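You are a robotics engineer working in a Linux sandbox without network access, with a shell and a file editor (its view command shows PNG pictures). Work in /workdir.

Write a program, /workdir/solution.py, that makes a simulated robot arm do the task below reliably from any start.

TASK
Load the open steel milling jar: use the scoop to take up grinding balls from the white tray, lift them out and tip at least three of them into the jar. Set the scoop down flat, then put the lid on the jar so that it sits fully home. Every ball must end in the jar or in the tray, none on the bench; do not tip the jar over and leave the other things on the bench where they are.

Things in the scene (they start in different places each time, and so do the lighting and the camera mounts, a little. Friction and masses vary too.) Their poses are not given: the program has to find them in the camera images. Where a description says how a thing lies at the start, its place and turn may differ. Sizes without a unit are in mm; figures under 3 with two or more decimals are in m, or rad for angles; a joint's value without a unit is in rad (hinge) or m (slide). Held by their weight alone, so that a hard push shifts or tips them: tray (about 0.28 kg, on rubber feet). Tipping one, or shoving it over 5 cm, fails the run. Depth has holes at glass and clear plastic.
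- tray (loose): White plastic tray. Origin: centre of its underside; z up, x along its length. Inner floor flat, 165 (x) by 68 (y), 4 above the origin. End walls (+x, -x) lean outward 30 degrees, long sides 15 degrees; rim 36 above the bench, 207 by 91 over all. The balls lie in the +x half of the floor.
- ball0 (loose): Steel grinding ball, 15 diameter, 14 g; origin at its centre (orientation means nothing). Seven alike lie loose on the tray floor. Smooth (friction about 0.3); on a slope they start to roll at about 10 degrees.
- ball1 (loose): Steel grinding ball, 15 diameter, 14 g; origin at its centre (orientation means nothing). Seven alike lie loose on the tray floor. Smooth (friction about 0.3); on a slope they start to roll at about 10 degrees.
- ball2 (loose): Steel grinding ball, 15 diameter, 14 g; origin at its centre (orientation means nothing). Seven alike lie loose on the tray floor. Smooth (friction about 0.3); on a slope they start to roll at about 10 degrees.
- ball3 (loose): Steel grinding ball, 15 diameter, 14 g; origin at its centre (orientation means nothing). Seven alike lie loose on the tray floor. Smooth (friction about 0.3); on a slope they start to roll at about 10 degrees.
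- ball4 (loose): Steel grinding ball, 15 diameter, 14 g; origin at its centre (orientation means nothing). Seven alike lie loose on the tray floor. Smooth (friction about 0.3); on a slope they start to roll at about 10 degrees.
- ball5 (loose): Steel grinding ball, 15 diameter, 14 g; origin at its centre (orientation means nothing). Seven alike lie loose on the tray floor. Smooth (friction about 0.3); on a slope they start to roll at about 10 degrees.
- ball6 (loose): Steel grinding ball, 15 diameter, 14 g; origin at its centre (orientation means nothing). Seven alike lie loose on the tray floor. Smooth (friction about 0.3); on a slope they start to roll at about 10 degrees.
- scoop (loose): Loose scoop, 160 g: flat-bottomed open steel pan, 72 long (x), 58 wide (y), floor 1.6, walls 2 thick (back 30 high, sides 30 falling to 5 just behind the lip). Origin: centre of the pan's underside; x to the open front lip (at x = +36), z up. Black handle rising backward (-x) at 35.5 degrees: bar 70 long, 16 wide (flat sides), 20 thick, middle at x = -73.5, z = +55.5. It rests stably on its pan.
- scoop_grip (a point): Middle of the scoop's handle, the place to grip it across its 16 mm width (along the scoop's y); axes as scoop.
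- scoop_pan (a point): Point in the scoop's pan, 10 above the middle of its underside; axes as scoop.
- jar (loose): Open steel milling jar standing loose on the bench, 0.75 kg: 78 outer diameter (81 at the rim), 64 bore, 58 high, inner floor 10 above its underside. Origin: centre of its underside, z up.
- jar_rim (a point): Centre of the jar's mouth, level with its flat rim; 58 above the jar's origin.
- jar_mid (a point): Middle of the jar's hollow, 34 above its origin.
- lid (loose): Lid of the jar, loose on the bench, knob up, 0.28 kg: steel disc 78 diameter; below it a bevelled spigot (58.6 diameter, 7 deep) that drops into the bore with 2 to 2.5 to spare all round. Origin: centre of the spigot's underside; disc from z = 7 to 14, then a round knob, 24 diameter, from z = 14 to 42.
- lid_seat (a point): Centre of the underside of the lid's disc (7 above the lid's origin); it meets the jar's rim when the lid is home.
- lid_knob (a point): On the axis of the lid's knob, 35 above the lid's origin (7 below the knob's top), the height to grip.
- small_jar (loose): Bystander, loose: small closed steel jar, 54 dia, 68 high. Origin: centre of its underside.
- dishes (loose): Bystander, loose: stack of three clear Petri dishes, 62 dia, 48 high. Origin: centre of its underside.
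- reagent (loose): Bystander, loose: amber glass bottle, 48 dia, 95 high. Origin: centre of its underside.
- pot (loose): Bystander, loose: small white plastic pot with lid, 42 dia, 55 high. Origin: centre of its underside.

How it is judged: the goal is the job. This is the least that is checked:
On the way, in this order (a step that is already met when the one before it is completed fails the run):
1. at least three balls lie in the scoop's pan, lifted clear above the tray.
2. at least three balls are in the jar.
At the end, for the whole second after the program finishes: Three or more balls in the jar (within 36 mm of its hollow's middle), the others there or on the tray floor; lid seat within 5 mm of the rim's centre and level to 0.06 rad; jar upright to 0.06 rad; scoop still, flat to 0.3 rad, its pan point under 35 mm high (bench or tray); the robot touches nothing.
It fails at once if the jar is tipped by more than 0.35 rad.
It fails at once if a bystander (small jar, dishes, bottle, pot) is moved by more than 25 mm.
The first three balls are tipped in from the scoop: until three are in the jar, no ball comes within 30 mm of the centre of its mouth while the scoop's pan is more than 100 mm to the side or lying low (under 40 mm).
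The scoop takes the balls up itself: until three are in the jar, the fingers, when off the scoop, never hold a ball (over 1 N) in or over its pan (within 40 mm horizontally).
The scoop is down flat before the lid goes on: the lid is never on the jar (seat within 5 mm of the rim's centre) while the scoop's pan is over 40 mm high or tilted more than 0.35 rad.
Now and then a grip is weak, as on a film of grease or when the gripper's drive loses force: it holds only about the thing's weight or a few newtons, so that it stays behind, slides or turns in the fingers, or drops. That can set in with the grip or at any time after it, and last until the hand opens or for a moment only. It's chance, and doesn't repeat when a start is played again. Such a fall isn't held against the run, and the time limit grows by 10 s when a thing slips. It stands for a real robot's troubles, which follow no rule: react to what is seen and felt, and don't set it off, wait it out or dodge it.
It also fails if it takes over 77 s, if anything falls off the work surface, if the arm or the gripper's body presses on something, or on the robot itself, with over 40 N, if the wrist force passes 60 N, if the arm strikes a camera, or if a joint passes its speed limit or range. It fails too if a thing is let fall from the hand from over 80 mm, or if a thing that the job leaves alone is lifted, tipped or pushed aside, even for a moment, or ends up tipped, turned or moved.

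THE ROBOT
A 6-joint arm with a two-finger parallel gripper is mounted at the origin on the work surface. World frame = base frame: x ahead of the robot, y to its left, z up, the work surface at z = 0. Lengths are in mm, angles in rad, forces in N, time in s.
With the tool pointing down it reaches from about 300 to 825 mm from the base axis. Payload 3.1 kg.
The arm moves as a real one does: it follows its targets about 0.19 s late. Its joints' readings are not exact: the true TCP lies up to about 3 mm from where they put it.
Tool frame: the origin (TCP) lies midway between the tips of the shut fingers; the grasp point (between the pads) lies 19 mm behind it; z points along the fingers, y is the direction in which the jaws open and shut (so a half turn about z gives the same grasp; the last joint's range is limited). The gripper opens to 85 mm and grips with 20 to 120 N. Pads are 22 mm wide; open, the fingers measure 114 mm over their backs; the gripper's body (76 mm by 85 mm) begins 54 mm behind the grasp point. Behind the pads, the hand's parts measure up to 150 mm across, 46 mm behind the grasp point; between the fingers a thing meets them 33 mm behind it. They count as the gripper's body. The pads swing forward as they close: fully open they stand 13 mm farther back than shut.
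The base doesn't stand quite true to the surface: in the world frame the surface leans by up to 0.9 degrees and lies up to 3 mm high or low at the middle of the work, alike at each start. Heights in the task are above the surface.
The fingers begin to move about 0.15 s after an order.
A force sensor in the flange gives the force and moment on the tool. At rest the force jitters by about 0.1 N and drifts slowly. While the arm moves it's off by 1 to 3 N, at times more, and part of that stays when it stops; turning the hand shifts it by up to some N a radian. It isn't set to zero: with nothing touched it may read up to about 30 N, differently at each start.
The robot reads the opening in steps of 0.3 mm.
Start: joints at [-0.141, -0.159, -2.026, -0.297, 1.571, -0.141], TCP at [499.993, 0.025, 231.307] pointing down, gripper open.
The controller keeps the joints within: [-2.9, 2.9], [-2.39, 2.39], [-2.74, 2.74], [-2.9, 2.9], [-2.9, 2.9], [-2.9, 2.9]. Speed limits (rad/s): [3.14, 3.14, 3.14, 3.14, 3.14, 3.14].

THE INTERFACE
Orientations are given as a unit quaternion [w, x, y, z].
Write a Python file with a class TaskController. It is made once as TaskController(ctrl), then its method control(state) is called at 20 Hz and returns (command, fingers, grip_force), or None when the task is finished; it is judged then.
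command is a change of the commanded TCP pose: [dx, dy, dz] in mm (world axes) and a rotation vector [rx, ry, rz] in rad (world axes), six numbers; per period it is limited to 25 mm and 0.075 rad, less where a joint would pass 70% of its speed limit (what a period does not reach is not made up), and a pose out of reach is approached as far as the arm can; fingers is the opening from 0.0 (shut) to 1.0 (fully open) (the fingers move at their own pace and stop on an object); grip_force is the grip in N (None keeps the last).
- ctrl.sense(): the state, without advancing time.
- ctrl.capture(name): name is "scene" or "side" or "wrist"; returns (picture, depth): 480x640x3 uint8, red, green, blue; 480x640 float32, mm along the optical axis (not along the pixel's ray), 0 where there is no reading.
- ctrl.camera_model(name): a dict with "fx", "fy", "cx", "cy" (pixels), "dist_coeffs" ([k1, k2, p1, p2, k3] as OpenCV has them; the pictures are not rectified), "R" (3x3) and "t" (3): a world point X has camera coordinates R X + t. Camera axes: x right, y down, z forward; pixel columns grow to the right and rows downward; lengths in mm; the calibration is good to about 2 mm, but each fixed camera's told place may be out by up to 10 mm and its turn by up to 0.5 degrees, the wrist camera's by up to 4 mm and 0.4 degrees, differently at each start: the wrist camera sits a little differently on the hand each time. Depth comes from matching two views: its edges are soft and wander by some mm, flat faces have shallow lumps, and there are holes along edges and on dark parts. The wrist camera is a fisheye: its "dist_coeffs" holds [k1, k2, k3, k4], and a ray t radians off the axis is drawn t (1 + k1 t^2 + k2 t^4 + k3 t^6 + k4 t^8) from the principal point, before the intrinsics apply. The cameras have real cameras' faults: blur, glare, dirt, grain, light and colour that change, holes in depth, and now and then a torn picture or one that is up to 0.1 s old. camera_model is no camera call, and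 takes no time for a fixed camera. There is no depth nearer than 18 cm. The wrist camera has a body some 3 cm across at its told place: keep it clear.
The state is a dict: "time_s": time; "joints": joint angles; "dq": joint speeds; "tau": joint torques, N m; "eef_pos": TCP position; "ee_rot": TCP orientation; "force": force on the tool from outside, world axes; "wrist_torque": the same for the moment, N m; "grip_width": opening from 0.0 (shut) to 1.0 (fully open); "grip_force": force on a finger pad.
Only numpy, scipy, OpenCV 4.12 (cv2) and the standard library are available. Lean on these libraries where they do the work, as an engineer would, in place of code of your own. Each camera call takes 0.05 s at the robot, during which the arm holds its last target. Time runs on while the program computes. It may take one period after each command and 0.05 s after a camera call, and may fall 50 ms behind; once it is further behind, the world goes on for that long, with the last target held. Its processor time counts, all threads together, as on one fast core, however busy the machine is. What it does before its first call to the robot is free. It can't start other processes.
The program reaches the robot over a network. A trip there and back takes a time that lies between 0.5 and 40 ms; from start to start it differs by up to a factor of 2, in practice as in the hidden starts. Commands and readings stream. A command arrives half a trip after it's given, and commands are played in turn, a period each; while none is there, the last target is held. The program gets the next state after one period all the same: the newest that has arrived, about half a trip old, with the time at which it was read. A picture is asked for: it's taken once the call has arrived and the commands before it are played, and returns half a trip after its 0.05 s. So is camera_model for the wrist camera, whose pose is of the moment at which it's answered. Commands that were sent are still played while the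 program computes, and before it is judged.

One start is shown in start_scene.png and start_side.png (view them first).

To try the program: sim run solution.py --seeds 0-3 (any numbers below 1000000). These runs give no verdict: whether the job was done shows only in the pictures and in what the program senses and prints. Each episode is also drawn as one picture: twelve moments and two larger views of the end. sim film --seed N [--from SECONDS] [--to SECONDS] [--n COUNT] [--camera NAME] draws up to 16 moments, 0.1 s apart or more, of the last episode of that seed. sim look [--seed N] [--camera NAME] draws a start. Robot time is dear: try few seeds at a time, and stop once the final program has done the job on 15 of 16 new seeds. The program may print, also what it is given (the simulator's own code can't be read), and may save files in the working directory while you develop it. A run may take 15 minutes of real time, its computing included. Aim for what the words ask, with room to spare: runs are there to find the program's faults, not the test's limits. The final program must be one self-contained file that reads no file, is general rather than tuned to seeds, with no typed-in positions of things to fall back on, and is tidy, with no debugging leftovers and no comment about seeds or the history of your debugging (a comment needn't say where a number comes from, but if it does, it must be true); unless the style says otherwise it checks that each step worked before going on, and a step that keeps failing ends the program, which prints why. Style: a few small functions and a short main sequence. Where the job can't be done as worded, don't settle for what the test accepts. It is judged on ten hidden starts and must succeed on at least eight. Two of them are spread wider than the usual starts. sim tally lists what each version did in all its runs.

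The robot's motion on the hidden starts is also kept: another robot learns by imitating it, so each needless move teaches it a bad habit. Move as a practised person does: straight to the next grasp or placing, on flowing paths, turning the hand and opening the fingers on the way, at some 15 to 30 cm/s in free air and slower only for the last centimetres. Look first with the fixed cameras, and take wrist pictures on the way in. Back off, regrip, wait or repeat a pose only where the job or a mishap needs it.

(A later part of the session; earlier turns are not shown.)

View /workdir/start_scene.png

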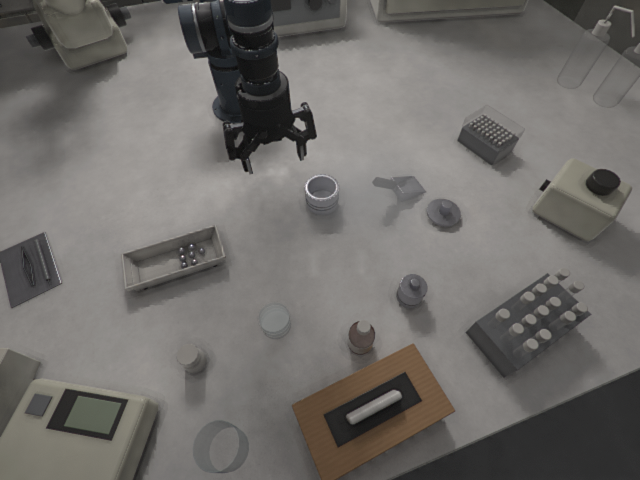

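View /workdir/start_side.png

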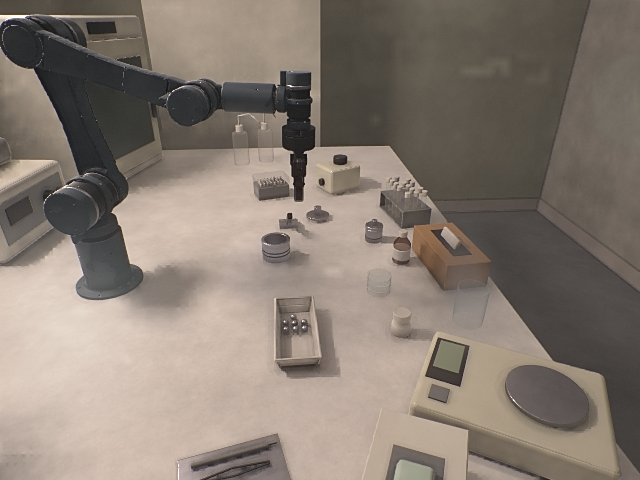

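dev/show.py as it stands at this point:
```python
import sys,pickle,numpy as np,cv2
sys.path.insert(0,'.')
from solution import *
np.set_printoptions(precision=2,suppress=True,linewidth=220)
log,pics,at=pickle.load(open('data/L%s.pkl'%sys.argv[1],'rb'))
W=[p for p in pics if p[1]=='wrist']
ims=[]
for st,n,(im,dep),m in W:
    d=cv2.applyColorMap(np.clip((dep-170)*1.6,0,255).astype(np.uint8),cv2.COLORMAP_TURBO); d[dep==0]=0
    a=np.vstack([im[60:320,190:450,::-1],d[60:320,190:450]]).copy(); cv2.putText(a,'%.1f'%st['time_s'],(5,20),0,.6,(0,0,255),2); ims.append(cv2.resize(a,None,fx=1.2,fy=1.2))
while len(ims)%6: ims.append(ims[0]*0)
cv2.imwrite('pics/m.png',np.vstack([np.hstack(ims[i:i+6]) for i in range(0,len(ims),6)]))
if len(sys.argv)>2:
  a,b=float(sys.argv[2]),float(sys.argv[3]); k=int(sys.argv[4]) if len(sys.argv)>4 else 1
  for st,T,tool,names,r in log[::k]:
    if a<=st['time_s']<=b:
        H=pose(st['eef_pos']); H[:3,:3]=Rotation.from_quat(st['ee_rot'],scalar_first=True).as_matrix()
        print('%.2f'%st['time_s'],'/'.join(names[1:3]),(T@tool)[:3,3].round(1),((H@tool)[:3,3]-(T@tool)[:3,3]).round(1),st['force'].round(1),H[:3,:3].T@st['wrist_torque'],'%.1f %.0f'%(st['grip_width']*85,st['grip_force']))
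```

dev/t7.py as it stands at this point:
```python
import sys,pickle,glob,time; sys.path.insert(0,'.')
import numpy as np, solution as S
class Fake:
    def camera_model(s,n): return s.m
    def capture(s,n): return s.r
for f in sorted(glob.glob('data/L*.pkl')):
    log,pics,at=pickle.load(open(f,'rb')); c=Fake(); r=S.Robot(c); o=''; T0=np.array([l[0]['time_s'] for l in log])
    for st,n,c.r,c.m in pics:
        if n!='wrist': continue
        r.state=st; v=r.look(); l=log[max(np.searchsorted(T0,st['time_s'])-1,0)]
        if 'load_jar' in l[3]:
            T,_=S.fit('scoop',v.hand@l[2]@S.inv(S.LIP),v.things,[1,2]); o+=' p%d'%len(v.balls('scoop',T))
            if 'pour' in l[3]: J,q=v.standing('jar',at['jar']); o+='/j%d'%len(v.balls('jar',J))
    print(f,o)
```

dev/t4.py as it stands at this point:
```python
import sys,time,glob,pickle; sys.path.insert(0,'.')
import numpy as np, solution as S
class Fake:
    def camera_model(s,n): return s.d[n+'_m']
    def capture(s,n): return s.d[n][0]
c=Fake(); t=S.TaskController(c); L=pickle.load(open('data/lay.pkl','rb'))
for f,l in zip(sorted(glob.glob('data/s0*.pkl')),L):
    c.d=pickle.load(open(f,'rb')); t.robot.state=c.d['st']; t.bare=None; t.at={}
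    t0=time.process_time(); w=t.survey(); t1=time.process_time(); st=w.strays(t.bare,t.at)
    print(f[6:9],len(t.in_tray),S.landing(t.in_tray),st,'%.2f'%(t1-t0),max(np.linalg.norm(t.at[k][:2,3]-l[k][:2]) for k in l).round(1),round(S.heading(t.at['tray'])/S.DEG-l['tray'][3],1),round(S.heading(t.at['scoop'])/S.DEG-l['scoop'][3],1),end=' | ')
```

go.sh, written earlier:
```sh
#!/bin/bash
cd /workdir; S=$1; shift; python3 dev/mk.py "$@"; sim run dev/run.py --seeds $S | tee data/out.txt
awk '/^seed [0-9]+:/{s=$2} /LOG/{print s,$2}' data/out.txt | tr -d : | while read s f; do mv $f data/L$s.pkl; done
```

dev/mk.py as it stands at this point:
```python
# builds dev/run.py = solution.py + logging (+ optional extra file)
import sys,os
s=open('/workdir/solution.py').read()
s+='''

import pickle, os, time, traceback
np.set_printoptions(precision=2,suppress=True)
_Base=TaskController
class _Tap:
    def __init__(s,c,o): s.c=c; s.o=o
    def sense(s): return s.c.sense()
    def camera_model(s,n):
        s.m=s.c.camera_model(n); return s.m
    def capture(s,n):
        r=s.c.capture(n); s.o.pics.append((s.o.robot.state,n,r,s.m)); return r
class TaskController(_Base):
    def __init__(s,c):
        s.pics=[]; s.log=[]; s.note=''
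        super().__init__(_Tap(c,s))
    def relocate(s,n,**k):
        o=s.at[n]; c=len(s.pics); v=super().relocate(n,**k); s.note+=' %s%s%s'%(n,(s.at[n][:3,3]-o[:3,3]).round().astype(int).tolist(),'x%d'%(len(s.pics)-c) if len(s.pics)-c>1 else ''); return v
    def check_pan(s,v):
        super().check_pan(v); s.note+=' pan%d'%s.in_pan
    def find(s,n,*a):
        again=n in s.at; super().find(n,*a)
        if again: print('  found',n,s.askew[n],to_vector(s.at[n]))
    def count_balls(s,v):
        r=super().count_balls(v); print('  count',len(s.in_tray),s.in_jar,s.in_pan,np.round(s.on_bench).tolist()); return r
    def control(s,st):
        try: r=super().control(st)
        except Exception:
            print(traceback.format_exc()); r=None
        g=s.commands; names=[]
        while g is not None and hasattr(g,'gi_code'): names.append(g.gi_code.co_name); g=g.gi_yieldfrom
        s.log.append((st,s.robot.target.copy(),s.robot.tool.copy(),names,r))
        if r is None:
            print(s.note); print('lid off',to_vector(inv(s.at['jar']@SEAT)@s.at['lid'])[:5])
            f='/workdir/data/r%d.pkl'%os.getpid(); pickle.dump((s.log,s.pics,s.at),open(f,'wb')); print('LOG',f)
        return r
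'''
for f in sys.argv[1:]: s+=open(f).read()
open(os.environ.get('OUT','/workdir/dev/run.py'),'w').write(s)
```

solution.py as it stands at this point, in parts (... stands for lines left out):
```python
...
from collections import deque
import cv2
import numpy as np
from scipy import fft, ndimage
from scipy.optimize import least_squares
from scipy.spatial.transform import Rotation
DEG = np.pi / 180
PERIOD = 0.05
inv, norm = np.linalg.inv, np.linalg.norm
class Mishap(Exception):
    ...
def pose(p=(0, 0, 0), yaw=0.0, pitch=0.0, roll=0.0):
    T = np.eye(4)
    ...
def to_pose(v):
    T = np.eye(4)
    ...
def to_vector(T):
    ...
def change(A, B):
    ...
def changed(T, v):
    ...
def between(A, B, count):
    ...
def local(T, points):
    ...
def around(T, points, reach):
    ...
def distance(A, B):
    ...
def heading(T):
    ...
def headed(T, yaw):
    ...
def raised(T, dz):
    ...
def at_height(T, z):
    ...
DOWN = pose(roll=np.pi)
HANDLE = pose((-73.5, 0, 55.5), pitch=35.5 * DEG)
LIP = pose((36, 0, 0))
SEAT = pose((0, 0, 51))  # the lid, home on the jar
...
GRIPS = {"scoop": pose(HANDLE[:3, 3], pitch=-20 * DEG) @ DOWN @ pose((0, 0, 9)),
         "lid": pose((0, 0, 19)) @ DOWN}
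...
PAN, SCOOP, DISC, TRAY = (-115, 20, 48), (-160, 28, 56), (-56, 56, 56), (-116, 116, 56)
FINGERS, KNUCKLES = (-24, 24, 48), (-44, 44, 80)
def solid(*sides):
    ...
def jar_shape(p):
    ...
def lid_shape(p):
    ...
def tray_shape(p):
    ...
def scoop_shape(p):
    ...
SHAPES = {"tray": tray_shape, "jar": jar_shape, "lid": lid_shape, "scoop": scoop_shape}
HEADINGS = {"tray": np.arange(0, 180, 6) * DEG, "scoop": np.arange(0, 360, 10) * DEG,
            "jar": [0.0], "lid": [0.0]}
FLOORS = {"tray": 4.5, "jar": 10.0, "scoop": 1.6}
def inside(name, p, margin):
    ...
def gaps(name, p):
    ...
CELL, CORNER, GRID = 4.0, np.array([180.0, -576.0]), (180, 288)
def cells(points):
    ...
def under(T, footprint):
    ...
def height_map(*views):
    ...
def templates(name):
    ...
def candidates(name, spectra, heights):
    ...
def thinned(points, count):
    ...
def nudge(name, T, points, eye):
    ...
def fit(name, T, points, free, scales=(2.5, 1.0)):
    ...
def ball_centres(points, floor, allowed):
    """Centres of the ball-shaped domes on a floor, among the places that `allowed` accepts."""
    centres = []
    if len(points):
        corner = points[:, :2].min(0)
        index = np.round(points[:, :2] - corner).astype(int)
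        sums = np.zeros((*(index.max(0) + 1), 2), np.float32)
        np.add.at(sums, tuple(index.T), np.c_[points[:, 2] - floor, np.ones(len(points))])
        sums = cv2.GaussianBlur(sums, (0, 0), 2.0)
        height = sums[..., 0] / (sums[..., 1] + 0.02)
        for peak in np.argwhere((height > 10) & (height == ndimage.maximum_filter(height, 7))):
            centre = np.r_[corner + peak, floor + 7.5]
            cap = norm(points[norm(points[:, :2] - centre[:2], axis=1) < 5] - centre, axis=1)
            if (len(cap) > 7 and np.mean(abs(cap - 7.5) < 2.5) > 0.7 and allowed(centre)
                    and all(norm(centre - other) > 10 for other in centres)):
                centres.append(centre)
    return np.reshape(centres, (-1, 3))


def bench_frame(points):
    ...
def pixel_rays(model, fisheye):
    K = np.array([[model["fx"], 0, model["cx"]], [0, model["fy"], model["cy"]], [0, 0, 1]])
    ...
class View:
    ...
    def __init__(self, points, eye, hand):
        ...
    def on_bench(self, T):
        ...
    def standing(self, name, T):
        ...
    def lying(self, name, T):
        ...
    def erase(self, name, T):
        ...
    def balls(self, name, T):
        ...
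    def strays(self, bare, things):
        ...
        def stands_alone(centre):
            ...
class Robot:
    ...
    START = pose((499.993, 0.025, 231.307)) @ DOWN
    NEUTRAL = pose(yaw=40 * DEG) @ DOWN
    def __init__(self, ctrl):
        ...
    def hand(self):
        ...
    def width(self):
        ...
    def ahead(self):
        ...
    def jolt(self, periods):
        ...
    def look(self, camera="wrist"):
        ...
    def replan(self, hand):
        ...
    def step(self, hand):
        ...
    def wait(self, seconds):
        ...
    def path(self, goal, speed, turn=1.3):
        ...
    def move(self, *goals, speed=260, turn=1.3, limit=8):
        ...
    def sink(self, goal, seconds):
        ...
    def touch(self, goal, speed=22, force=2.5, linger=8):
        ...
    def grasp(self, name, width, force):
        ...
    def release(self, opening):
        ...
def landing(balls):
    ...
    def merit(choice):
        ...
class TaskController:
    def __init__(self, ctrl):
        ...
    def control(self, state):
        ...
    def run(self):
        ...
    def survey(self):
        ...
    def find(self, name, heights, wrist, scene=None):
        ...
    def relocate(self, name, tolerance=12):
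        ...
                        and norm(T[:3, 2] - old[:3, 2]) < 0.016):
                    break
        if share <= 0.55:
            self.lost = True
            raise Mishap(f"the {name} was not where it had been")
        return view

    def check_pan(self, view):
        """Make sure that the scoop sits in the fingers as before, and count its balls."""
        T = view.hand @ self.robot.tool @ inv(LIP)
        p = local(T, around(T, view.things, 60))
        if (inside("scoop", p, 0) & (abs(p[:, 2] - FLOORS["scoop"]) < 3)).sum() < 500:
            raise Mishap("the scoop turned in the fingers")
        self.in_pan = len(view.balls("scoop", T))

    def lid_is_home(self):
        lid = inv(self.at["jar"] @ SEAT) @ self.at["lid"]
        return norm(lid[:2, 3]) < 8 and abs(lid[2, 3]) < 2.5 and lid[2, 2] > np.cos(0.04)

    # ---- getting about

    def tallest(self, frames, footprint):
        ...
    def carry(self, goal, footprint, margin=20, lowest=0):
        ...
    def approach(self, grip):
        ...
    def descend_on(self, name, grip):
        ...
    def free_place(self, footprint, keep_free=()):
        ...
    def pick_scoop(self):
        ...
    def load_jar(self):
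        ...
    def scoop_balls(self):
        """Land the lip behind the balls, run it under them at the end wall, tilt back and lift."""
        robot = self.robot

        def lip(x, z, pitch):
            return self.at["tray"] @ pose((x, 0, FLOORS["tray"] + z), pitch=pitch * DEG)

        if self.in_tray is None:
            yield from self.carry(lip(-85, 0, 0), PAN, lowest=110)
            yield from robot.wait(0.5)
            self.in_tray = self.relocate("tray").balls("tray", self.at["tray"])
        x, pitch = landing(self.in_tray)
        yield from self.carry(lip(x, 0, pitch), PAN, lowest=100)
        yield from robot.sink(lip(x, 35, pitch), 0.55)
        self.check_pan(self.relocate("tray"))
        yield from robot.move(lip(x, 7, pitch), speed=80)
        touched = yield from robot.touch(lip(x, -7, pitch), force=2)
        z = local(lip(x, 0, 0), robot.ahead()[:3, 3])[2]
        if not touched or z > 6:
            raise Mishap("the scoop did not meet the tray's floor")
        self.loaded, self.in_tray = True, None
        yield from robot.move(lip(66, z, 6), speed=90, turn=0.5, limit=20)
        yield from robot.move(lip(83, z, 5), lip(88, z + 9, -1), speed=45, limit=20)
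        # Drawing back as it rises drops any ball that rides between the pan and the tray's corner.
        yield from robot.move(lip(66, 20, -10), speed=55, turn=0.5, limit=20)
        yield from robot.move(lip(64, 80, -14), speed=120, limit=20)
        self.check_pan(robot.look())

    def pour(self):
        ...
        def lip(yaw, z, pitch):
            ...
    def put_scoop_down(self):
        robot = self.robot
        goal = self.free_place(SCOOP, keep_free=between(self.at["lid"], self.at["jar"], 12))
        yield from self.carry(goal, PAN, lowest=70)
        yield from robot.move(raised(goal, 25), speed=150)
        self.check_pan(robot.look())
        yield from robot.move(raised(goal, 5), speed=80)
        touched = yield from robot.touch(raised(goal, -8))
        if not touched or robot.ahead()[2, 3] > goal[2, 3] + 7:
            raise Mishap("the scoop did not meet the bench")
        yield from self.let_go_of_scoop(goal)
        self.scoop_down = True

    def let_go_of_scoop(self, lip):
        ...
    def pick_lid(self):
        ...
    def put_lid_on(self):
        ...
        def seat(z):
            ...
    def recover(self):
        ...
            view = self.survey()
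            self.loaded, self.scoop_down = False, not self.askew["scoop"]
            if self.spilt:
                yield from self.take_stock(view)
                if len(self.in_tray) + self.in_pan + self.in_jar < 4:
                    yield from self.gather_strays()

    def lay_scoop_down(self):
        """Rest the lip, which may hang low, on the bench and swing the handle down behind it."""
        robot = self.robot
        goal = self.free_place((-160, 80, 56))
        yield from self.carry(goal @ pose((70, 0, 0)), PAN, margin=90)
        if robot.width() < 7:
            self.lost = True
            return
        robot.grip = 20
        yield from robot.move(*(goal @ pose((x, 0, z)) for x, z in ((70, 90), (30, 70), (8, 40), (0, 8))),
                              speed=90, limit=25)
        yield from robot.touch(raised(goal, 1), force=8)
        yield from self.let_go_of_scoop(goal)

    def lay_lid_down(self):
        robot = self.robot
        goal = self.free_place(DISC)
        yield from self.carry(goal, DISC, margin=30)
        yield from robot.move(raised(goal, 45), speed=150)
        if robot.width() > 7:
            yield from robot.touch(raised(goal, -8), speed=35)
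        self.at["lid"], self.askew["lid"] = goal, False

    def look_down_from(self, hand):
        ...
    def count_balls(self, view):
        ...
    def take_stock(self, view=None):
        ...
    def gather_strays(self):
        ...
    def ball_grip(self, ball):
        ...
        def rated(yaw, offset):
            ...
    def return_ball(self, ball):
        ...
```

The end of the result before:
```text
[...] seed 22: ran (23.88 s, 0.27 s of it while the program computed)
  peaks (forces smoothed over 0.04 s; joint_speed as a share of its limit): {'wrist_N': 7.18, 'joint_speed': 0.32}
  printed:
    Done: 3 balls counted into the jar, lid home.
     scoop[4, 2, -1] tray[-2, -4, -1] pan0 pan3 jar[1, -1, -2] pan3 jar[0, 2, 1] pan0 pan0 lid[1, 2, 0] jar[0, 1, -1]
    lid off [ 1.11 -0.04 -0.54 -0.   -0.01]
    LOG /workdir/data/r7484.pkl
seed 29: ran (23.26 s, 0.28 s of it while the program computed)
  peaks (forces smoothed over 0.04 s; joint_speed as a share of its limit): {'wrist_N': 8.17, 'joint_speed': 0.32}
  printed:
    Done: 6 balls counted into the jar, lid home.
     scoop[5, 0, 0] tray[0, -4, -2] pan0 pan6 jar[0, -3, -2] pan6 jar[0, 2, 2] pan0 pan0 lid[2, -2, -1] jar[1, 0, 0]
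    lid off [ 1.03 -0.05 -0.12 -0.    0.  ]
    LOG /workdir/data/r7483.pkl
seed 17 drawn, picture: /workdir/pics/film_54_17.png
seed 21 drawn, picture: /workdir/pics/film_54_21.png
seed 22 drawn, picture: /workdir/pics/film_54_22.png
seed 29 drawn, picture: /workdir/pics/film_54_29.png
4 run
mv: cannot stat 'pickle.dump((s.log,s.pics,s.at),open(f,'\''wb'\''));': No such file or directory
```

```bash
cd /workdir; rm -f data/r*.pkl; sim film --seed 17 --from 7.6 --to 10.6 --n 16 --camera wrist; sim film --seed 17 --from 11 --to 30 --n 16 --camera wrist; sim film --seed 22 --from 7.6 --to 10.6 --n 16 --camera wrist; python3 dev/show.py 22 7 10.2 2
```

View /workdir/pics/film_54_17.png

```text
picture: /workdir/pics/part_3_17.png
picture: /workdir/pics/part_4_17.png
picture: /workdir/pics/part_5_22.png
7.03 load_jar/scoop_balls [ 472.1 -172.5   22.4] [ 1.4  1.8 16.9] [ -0.1  -7.7 -15.1] [-0.26 -0.82 -0.3 ] 14.8 70
7.12 load_jar/scoop_balls [ 471.8 -173.2   16.9] [ 1.1  1.6 14.7] [ -0.9  -7.9 -14.6] [-0.25 -0.82 -0.31] 14.8 70
7.22 load_jar/scoop_balls [ 471.6 -173.5   12.9] [ 0.8  1.2 11.8] [ -1.3  -7.7 -15.2] [-0.25 -0.83 -0.32] 14.8 70
7.33 load_jar/scoop_balls [ 471.6 -173.6   10.4] [0.4 0.7 8.6] [ -0.6  -7.4 -15.1] [-0.25 -0.83 -0.32] 14.8 70
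7.42 load_jar/scoop_balls [ 471.6 -173.6    8.2] [0.1 0.3 6.4] [ -1.   -7.7 -15.8] [-0.25 -0.84 -0.31] 14.8 70
7.53 load_jar/scoop_balls [ 471.6 -173.6    6.1] [0.1 0.1 5.5] [ -1.   -7.8 -15. ] [-0.25 -0.84 -0.33] 14.8 70
7.62 load_jar/scoop_balls [ 471.6 -173.7    3.9] [0.1 0.  5.2] [ -1.1  -7.7 -15.2] [-0.25 -0.83 -0.33] 14.8 70
7.72 load_jar/scoop_balls [ 471.6 -173.1    8. ] [ 0.2 -0.6 -1.1] [ -1.   -7.3 -13.2] [-0.17 -0.56 -0.32] 14.8 70
7.83 load_jar/scoop_balls [ 471.3 -170.     8. ] [ 0.8 -4.1 -1.8] [-2.3 -7.4 -9. ] [ 0.14  0.13 -0.37] 14.8 70
7.92 load_jar/scoop_balls [ 470.8 -164.3    7.9] [ 1.2 -9.6 -1.7] [-0.8 -9.7 -7.4] [-0.16 -0.19 -0.29] 14.8 71
8.03 load_jar/scoop_balls [ 470.1 -156.2    7.9] [  1.8 -14.5  -1.6] [-0.4 -9.1 -8.8] [-0.31 -0.22 -0.27] 14.8 71
8.12 load_jar/scoop_balls [ 469.3 -147.5    7.8] [  1.2 -18.   -1.5] [-0.6 -9.3 -9.1] [-0.2  -0.26 -0.3 ] 14.8 71
8.22 load_jar/scoop_balls [ 468.5 -138.8    7.7] [  1.1 -19.5  -1.3] [ -0.4  -9.  -10.6] [-0.26 -0.47 -0.31] 14.8 70
8.32 load_jar/scoop_balls [ 467.8 -130.1    7.7] [  0.6 -20.4  -1.2] [ -0.1  -9.  -11.5] [-0.31 -0.52 -0.31] 14.8 70
8.43 load_jar/scoop_balls [ 467.  -121.4    7.6] [  0.1 -21.3  -1.1] [ -1.6  -9.3 -11.7] [-0.3  -0.52 -0.35] 14.8 70
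8.53 load_jar/scoop_balls [ 466.2 -113.     7.5] [  0.3 -20.4  -1. ] [ -0.8  -9.3 -13.2] [-0.3  -0.64 -0.35] 14.8 70
8.62 load_jar/scoop_balls [ 465.6 -105.8    7.5] [  0.4 -18.3  -0.8] [ -0.9  -7.9 -13.7] [-0.28 -0.71 -0.34] 14.8 70
8.72 load_jar/scoop_balls [ 465.1 -100.     7.4] [  0.4 -15.6  -0.7] [ -1.1  -7.9 -14. ] [-0.26 -0.77 -0.33] 14.8 70
8.82 load_jar/scoop_balls [464.7 -95.4   7.4] [  0.4 -12.7  -0.6] [ -0.3  -8.5 -15.1] [-0.25 -0.83 -0.34] 14.8 70
8.93 load_jar/scoop_balls [464.3 -91.4   7.6] [  0.4 -10.8  -0.7] [ -0.4  -7.8 -15.7] [-0.27 -0.96 -0.32] 14.8 70
9.03 load_jar/scoop_balls [464.  -87.9   8.9] [ 0.4 -9.1 -1.8] [ -0.5  -7.7 -15.6] [-0.25 -0.89 -0.33] 14.8 70
9.12 load_jar/scoop_balls [463.8 -85.   11.1] [ 1.4 -8.7 -3.3] [ -0.8  -8.2 -15.8] [-0.2  -1.11 -0.34] 14.8 70
9.22 load_jar/scoop_balls [463.7 -84.3  14.2] [ 0.3 -3.9 -6. ] [  0.3  -8.3 -15.9] [-0.29 -1.09 -0.33] 14.8 70
9.32 load_jar/scoop_balls [463.8 -85.7  17.2] [-1.4  2.9 -6.9] [ -1.   -7.3 -16.1] [-0.16 -1.02 -0.35] 14.8 70
9.43 load_jar/scoop_balls [464.1 -89.1  19.9] [-0.3  7.6 -5.5] [ -0.5  -8.  -15.7] [-0.22 -1.11 -0.35] 14.8 70
9.53 load_jar/scoop_balls [464.5 -94.   22.3] [-0.7 12.1 -5.2] [ -0.6  -7.1 -16.3] [-0.24 -1.1  -0.35] 14.8 70
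9.62 load_jar/scoop_balls [464.9 -98.5  25.3] [-0.9 13.8 -5.6] [ -0.9  -7.3 -16.2] [-0.19 -1.13 -0.36] 14.8 70
9.72 load_jar/scoop_balls [ 465.2 -101.8   30.8] [-0.7 12.9 -8.3] [ -1.1  -7.7 -15.7] [-0.19 -1.18 -0.36] 14.8 70
9.82 load_jar/scoop_balls [ 465.3 -103.7   38.7] [ -0.6  10.3 -12.9] [ -0.8  -7.9 -15.9] [-0.23 -1.24 -0.36] 14.8 75
9.93 load_jar/scoop_balls [ 465.3 -104.3   49. ] [ -0.7   6.2 -18.3] [ -1.1  -8.1 -16.7] [-0.14 -1.25 -0.38] 14.8 77
10.03 load_jar/scoop_balls [ 465.3 -104.6   59.9] [ -0.5   4.5 -22. ] [ -0.3  -8.2 -16.8] [-0.18 -1.35 -0.39] 14.8 77
10.12 load_jar/scoop_balls [ 465.3 -104.9   70.8] [ -0.4   4.  -24.8] [ -0.2  -7.1 -16. ] [-0.2  -1.17 -0.4 ] 14.8 77
```

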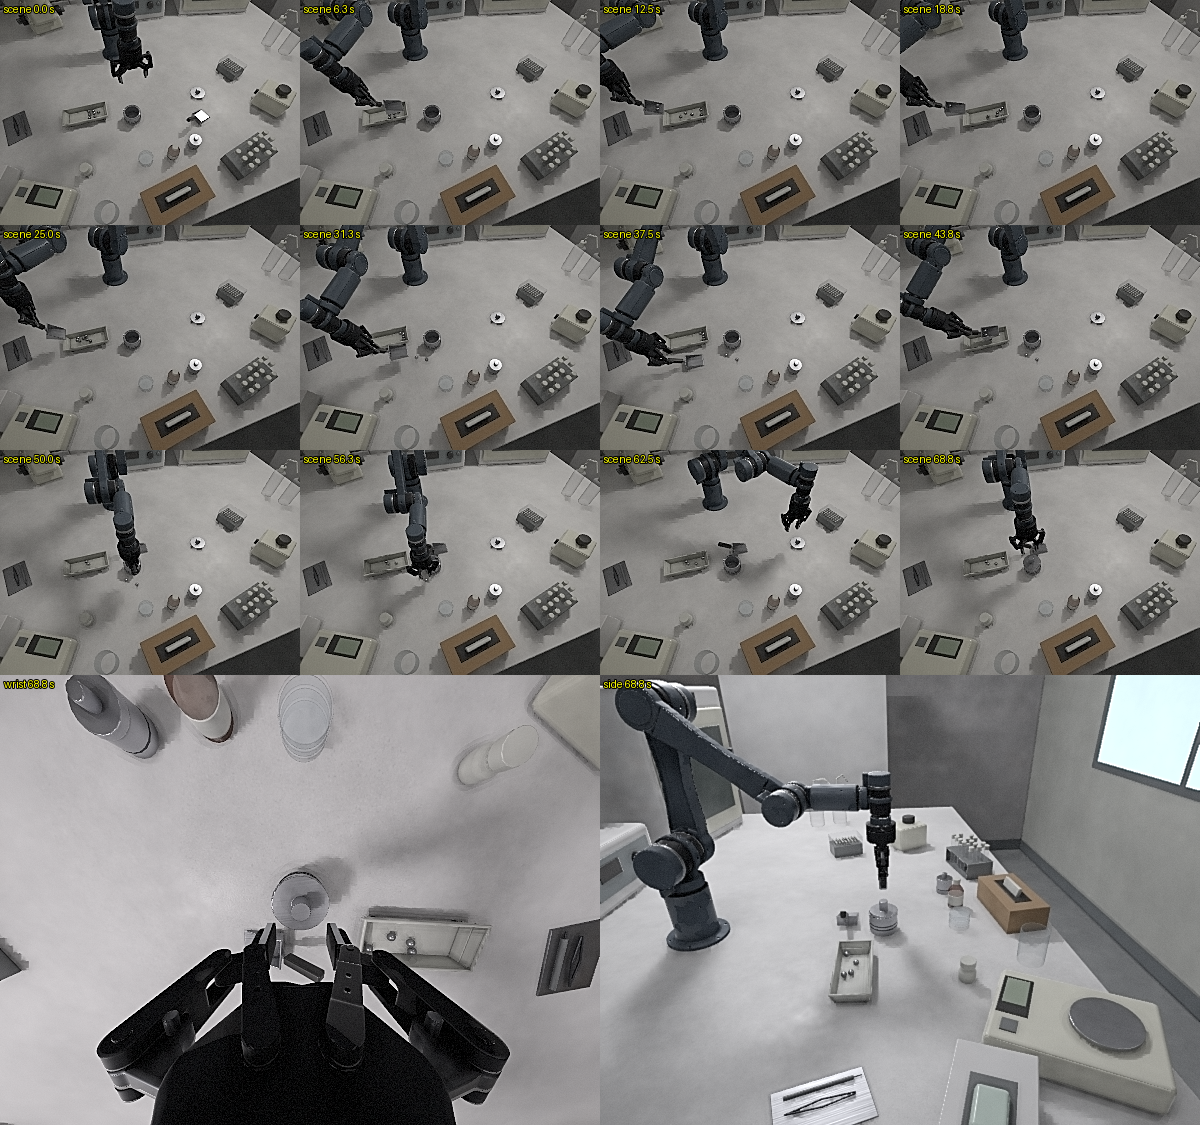

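View /workdir/pics/part_3_17.png

View /workdir/pics/part_5_22.png

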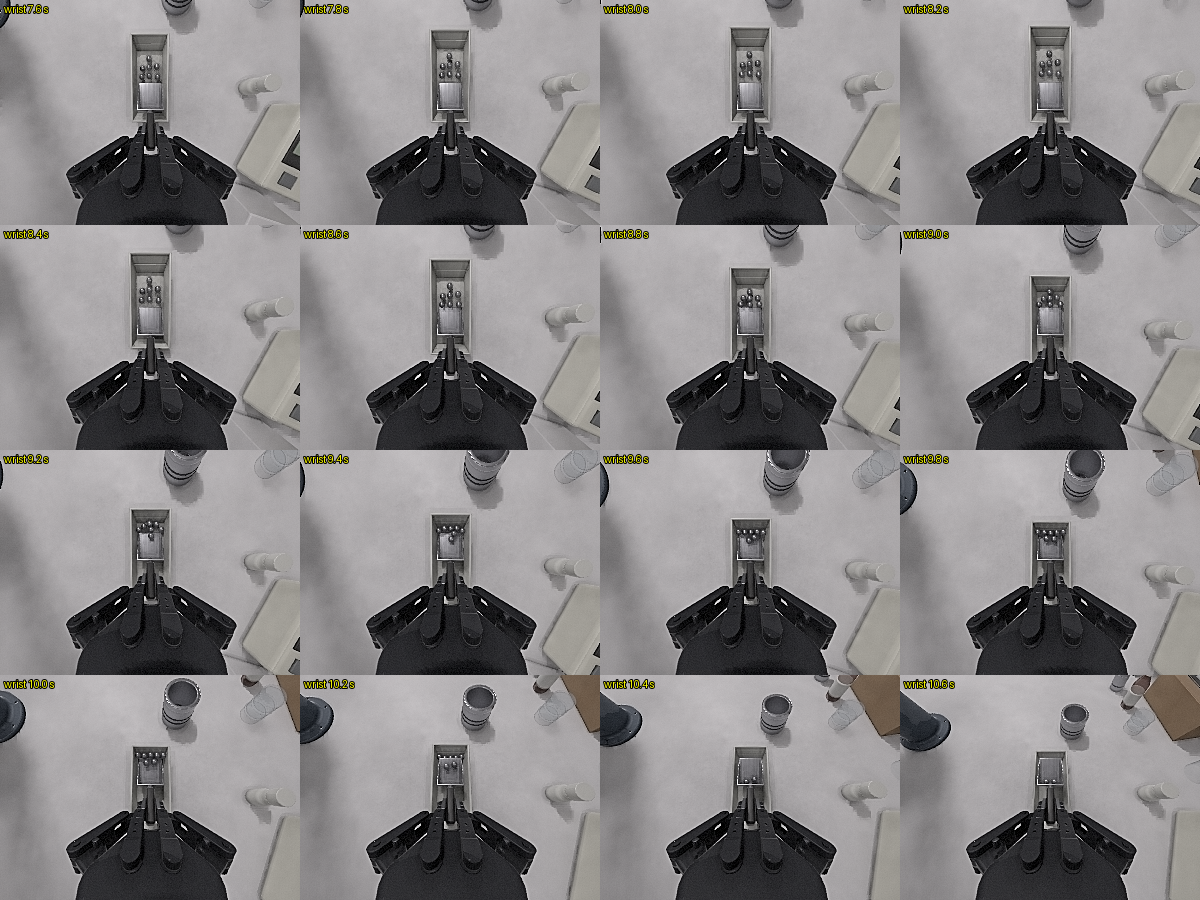

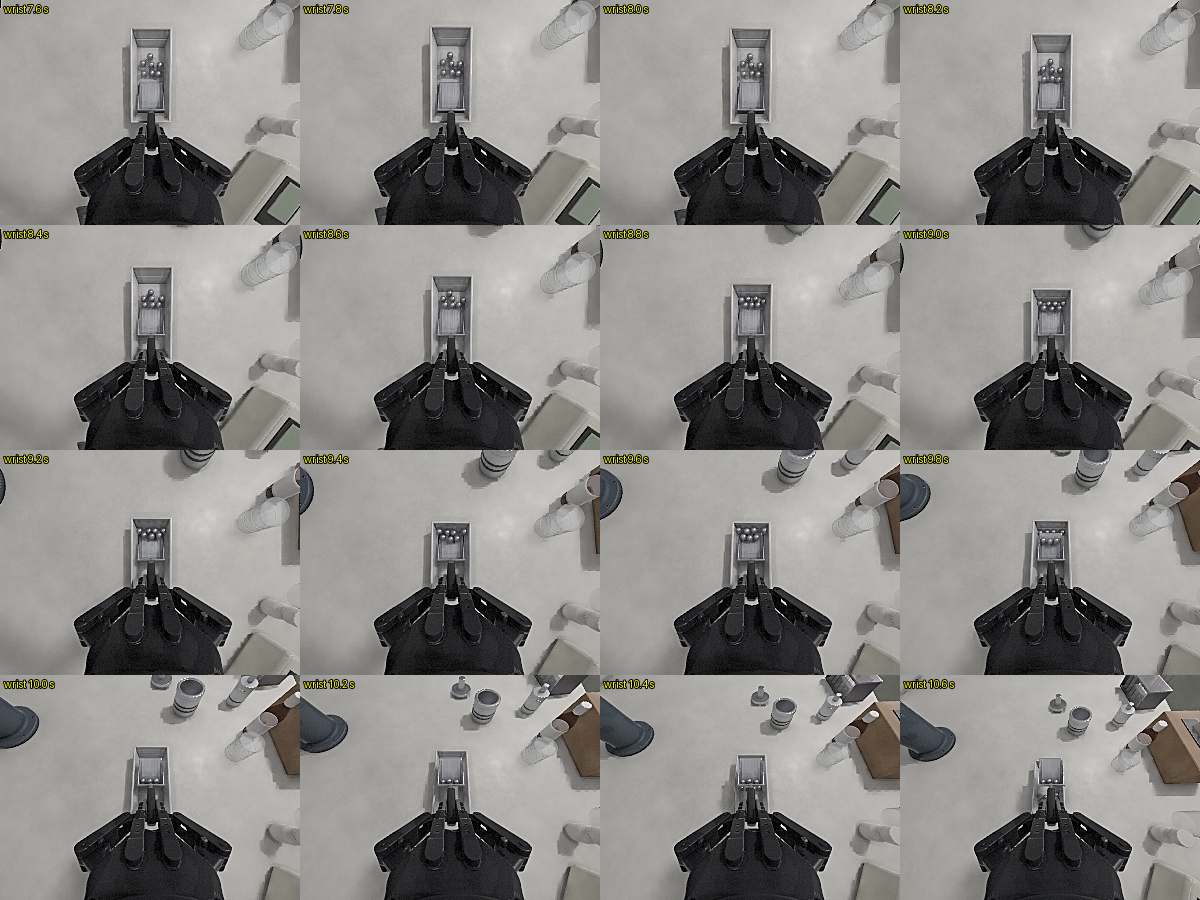

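```bash
cd /workdir; sim film --seed 17 --from 28.8 --to 32.5 --n 16 --camera wrist
```

View /workdir/pics/part_6_17.png

```text
picture: /workdir/pics/part_6_17.png
```

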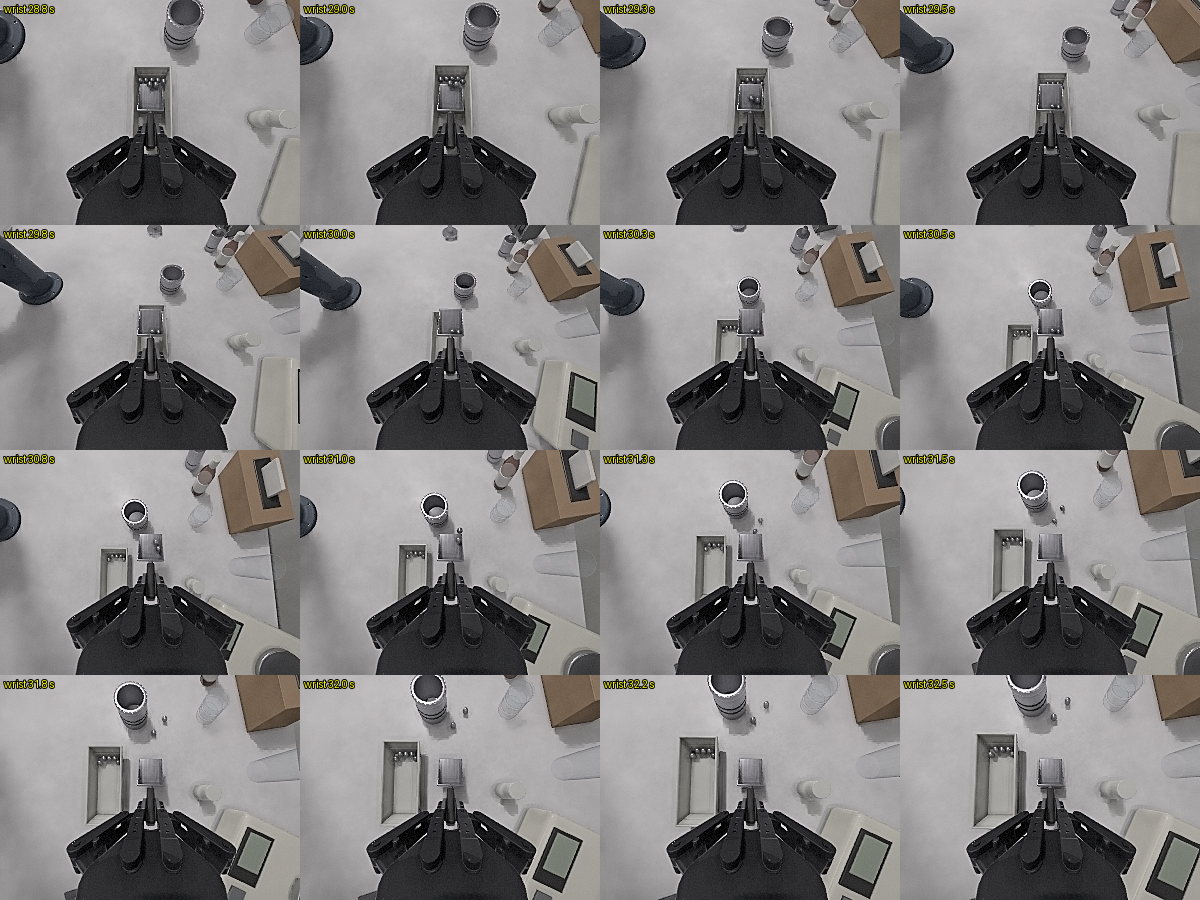

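```bash
cd /workdir; python3 - <<'E'
s=open('solution.py').read()
def rep(a,b):
    global s
    assert s.count(a)==1,(s.count(a),a); s=s.replace(a,b)
def sect(a,b,new):
    global s
    i=s.index(a); j=s.index(b,i) if b else len(s); s=s[:i]+new+s[j:]
rep('''            centre = np.r_[corner + peak, floor + 7.5]
''','''            centre = np.r_[corner + peak, floor + 7.5]
            for _ in range(3):
                centre[:2] = tops[norm(tops - centre[:2], axis=1) < 7].mean(0)
''')
rep('''        height = sums[..., 0] / (sums[..., 1] + 0.02)
''','''        height = sums[..., 0] / (sums[..., 1] + 0.02)
        tops = points[points[:, 2] > floor + 10, :2]
''')
rep('''                centre[:2] = tops[norm(tops - centre[:2], axis=1) < 7].mean(0)
''','''                near = tops[norm(tops - centre[:2], axis=1) < 7]
                centre[:2] = near.mean(0) if len(near) else centre[:2]
''')
sect("        yield from robot.move(lip(83, z, 5)","        self.check_pan(robot.look())",'''        yield from robot.move(lip(85, z, 4), speed=50, limit=20)
        # The lip follows the wall up until the pan is steep enough for the last row to roll in.
        yield from robot.move(lip(85.5, z + 1, 2), turn=0.3, limit=20)
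        yield from robot.move(lip(95, z + 22, -16), turn=0.5, limit=20)
        yield from robot.wait(0.2)
        # Drawing back drops any ball that rides between the pan and the tray's corner.
        yield from robot.move(lip(70, 26, -16), speed=70, limit=20)
        yield from robot.move(lip(68, 80, -14), speed=130, limit=20)
''')
sect("    def lay_scoop_down(","    def lay_lid_down(",'''    def lay_scoop_down(self):
        """Rest the lip, which may hang low, on the bench and swing the handle down behind it."""
        robot = self.robot
        goal = self.free_place((-160, 80, 56))
        arc = [goal @ pose((x, 0, z), pitch=pitch * DEG)
               for x, z, pitch in ((70, 100, -12), (30, 80, -12), (8, 45, -10), (0, 8, 0))]
        yield from self.carry(arc[0], PAN, margin=100)
        if robot.width() < 7:
            self.lost = True
            return
        if not self.pan_in_place(robot.look()):
            robot.grip = 20  # lets the bench turn it flat
        yield from robot.move(*arc, speed=90, limit=25)
        yield from robot.touch(raised(goal, 1), force=8)
        yield from self.let_go_of_scoop(goal)

''')
sect("    def check_pan(","    def lid_is_home(",'''    def pan_in_place(self, view):
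        """Whether the pan's floor is seen where the fingers should be holding it."""
        T = view.hand @ self.robot.tool @ inv(LIP)
        p = local(T, around(T, view.things, 60))
        return (inside("scoop", p, 0) & (abs(p[:, 2] - FLOORS["scoop"]) < 3)).sum() > 500

    def check_pan(self, view):
        """Make sure that the scoop sits in the fingers as before, and count its balls."""
        if not self.pan_in_place(view):
            raise Mishap("the scoop turned in the fingers")
        self.in_pan = len(view.balls("scoop", view.hand @ self.robot.tool @ inv(LIP)))

''')
rep("self.carry(lip(-85, 0, 0), PAN, lowest=110)","self.carry(lip(-95, 0, -12), PAN, lowest=110)")
open('solution.py','w').write(s)
E
sed -i 's/r=s.c.capture(n); s.o.pics.append((s.o.robot.state,n,r,s.m))/r=s.c.capture(n); s.o.pics.append((s.o.robot.state,n,r,s.m)) if len(s.o.pics)<24 else s.o.pics.append(s.o.pics[-1])/' dev/mk.py
python3 dev/t7.py; python3 dev/t4.py | tr '|' '\n' | awk '{printf "%s%s%s%s ",$2,$3,$4,$5}'; echo;  dev/go.sh 17,22,15,31
```

```text
data/L0.pkl  p0 p6 p6/j0 p0/j4
data/L1.pkl  p0 p6 p6/j0 p0/j5
data/L10.pkl  p0 p6 p0 p5 p5/j0 p0/j3
data/L11.pkl  p0 p6 p6/j0 p0/j5
data/L13.pkl  p0 p5 p5/j0 p0/j3
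data/L15.pkl  p0 p4 p4/j0 p0/j3
data/L16.pkl  p0 p5 p5/j0 p0/j5
data/L2.pkl  p0 p6 p6/j0 p0/j5
data/L21.pkl  p0 p5 p5/j0 p0/j4
data/L22.pkl  p0 p3 p3/j0 p0/j2
data/L28.pkl  p0 p5 p5/j0 p0/j3
data/L29.pkl  p0 p6 p6/j0 p0/j4
data/L3.pkl 
data/L31.pkl  p0 p4 p4/j0 p0/j2
data/L4.pkl  p0 p5 p5/j0 p0/j3 p0 p2 p2/j0 p0/j4
data/L5.pkl  p0 p5 p5/j0 p0/j5
data/L9.pkl  p0 p5 p5/j0 p0/j4
7(-4,6)[] 7(-4,6)[] 7(-4,6)[] 7(-4,6)[] 7(-4,6)[] 7(-4,6)[] 7(-4,6)[] 7(-4,6)[] 7(-4,6)[] 7(-4,6)[] 7(-4,6)[] 7(-4,6)[] 7(-4,6)[] 7(-4,6)[] 7(-4,6)[] 7(-4,6)[] 7(-4,6)[] 7(-4,6)[] 7(-4,6)[] 7(-4,6)[] 7(-4,6)[] 7(-4,6)[] 7(-4,6)[] 7(-4,6)[] 7(-4,6)[] 7(-4,6)[] 7(-4,6)[] 7(-4,6)[] 7(-4,6)[] 7(-4,6)[] 7(-4,6)[] 7(-4,6)[]  
seed 17: ran (33.04 s, 0.22 s of it while the program computed)
  peaks (forces smoothed over 0.04 s; joint_speed as a share of its limit): {'wrist_N': 7.29, 'joint_speed': 0.36}
  printed:
    At 6.9 s the scoop turned in the fingers.
      found scoop False [ 557.41 -225.31    6.89   -0.01    0.      1.5 ]
    Done: 4 balls counted into the jar, lid home.
     scoop[-2, 4, 1] tray[-4, -2, -1] tray[0, 0, 1] pan0 pan5 jar[-4, 0, 0] pan3 jar[1, 4, 0] pan0 pan0 lid[-4, 5, 1] jar[0, 1, 0]
    lid off [ 0.6  -0.37 -0.22  0.    0.01]
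    LOG /workdir/data/r16973.pkl
seed 22: ran (24.37 s, 0.2 s of it while the program computed)
  peaks (forces smoothed over 0.04 s; joint_speed as a share of its limit): {'wrist_N': 8.53, 'joint_speed': 0.32}
  printed:
    Done: 6 balls counted into the jar, lid home.
     scoop[4, 2, -1] tray[-2, -3, -1] pan0 pan6 jar[2, -1, -2] pan6 jar[-1, 1, 1] pan0 pan0 lid[2, 2, 0] jar[1, 1, -1]
    lid off [ 1.12 -0.22 -0.45  0.    0.  ]
    LOG /workdir/data/r16975.pkl
seed 15: ran (28.57 s, 0.19 s of it while the program computed)
  peaks (forces smoothed over 0.04 s; joint_speed as a share of its limit): {'wrist_N': 5.22, 'joint_speed': 0.35}
  printed:
    At 3.5 s the scoop slipped in the fingers.
      found scoop False [597.69 279.73   0.87  -0.01   0.01   1.69]
    Done: 5 balls counted into the jar, lid home.
     scoop[-2, -5, 0] tray[-2, -6, 0] pan0 pan5 jar[-2, -6, -1] pan5 jar[1, 2, 1] pan0 pan0 lid[0, -4, 0] jar[1, 0, 1]
    lid off [-0.54  0.3   0.19 -0.    0.  ]
    LOG /workdir/data/r16977.pkl
seed 31: ran (24.82 s, 0.2 s of it while the program computed)
  peaks (forces smoothed over 0.04 s; joint_speed as a share of its limit): {'wrist_N': 8.64, 'joint_speed': 0.44}
  printed:
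    Done: 6 balls counted into the jar, lid home.
     scoop[3, 7, 3] tray[-1, 5, -2] pan0 pan6 jar[0, 6, 1] pan6 jar[0, 1, -1] pan0 pan0 lid[-1, 7, 2] jar[0, 0, 0]
    lid off [ 0.86  0.28  0.25 -0.    0.  ]
    LOG /workdir/data/r16979.pkl
seed 15 drawn, picture: /workdir/pics/film_58_15.png
seed 17 drawn, picture: /workdir/pics/film_58_17.png
seed 22 drawn, picture: /workdir/pics/film_58_22.png
seed 31 drawn, picture: /workdir/pics/film_58_31.png
4 run
```

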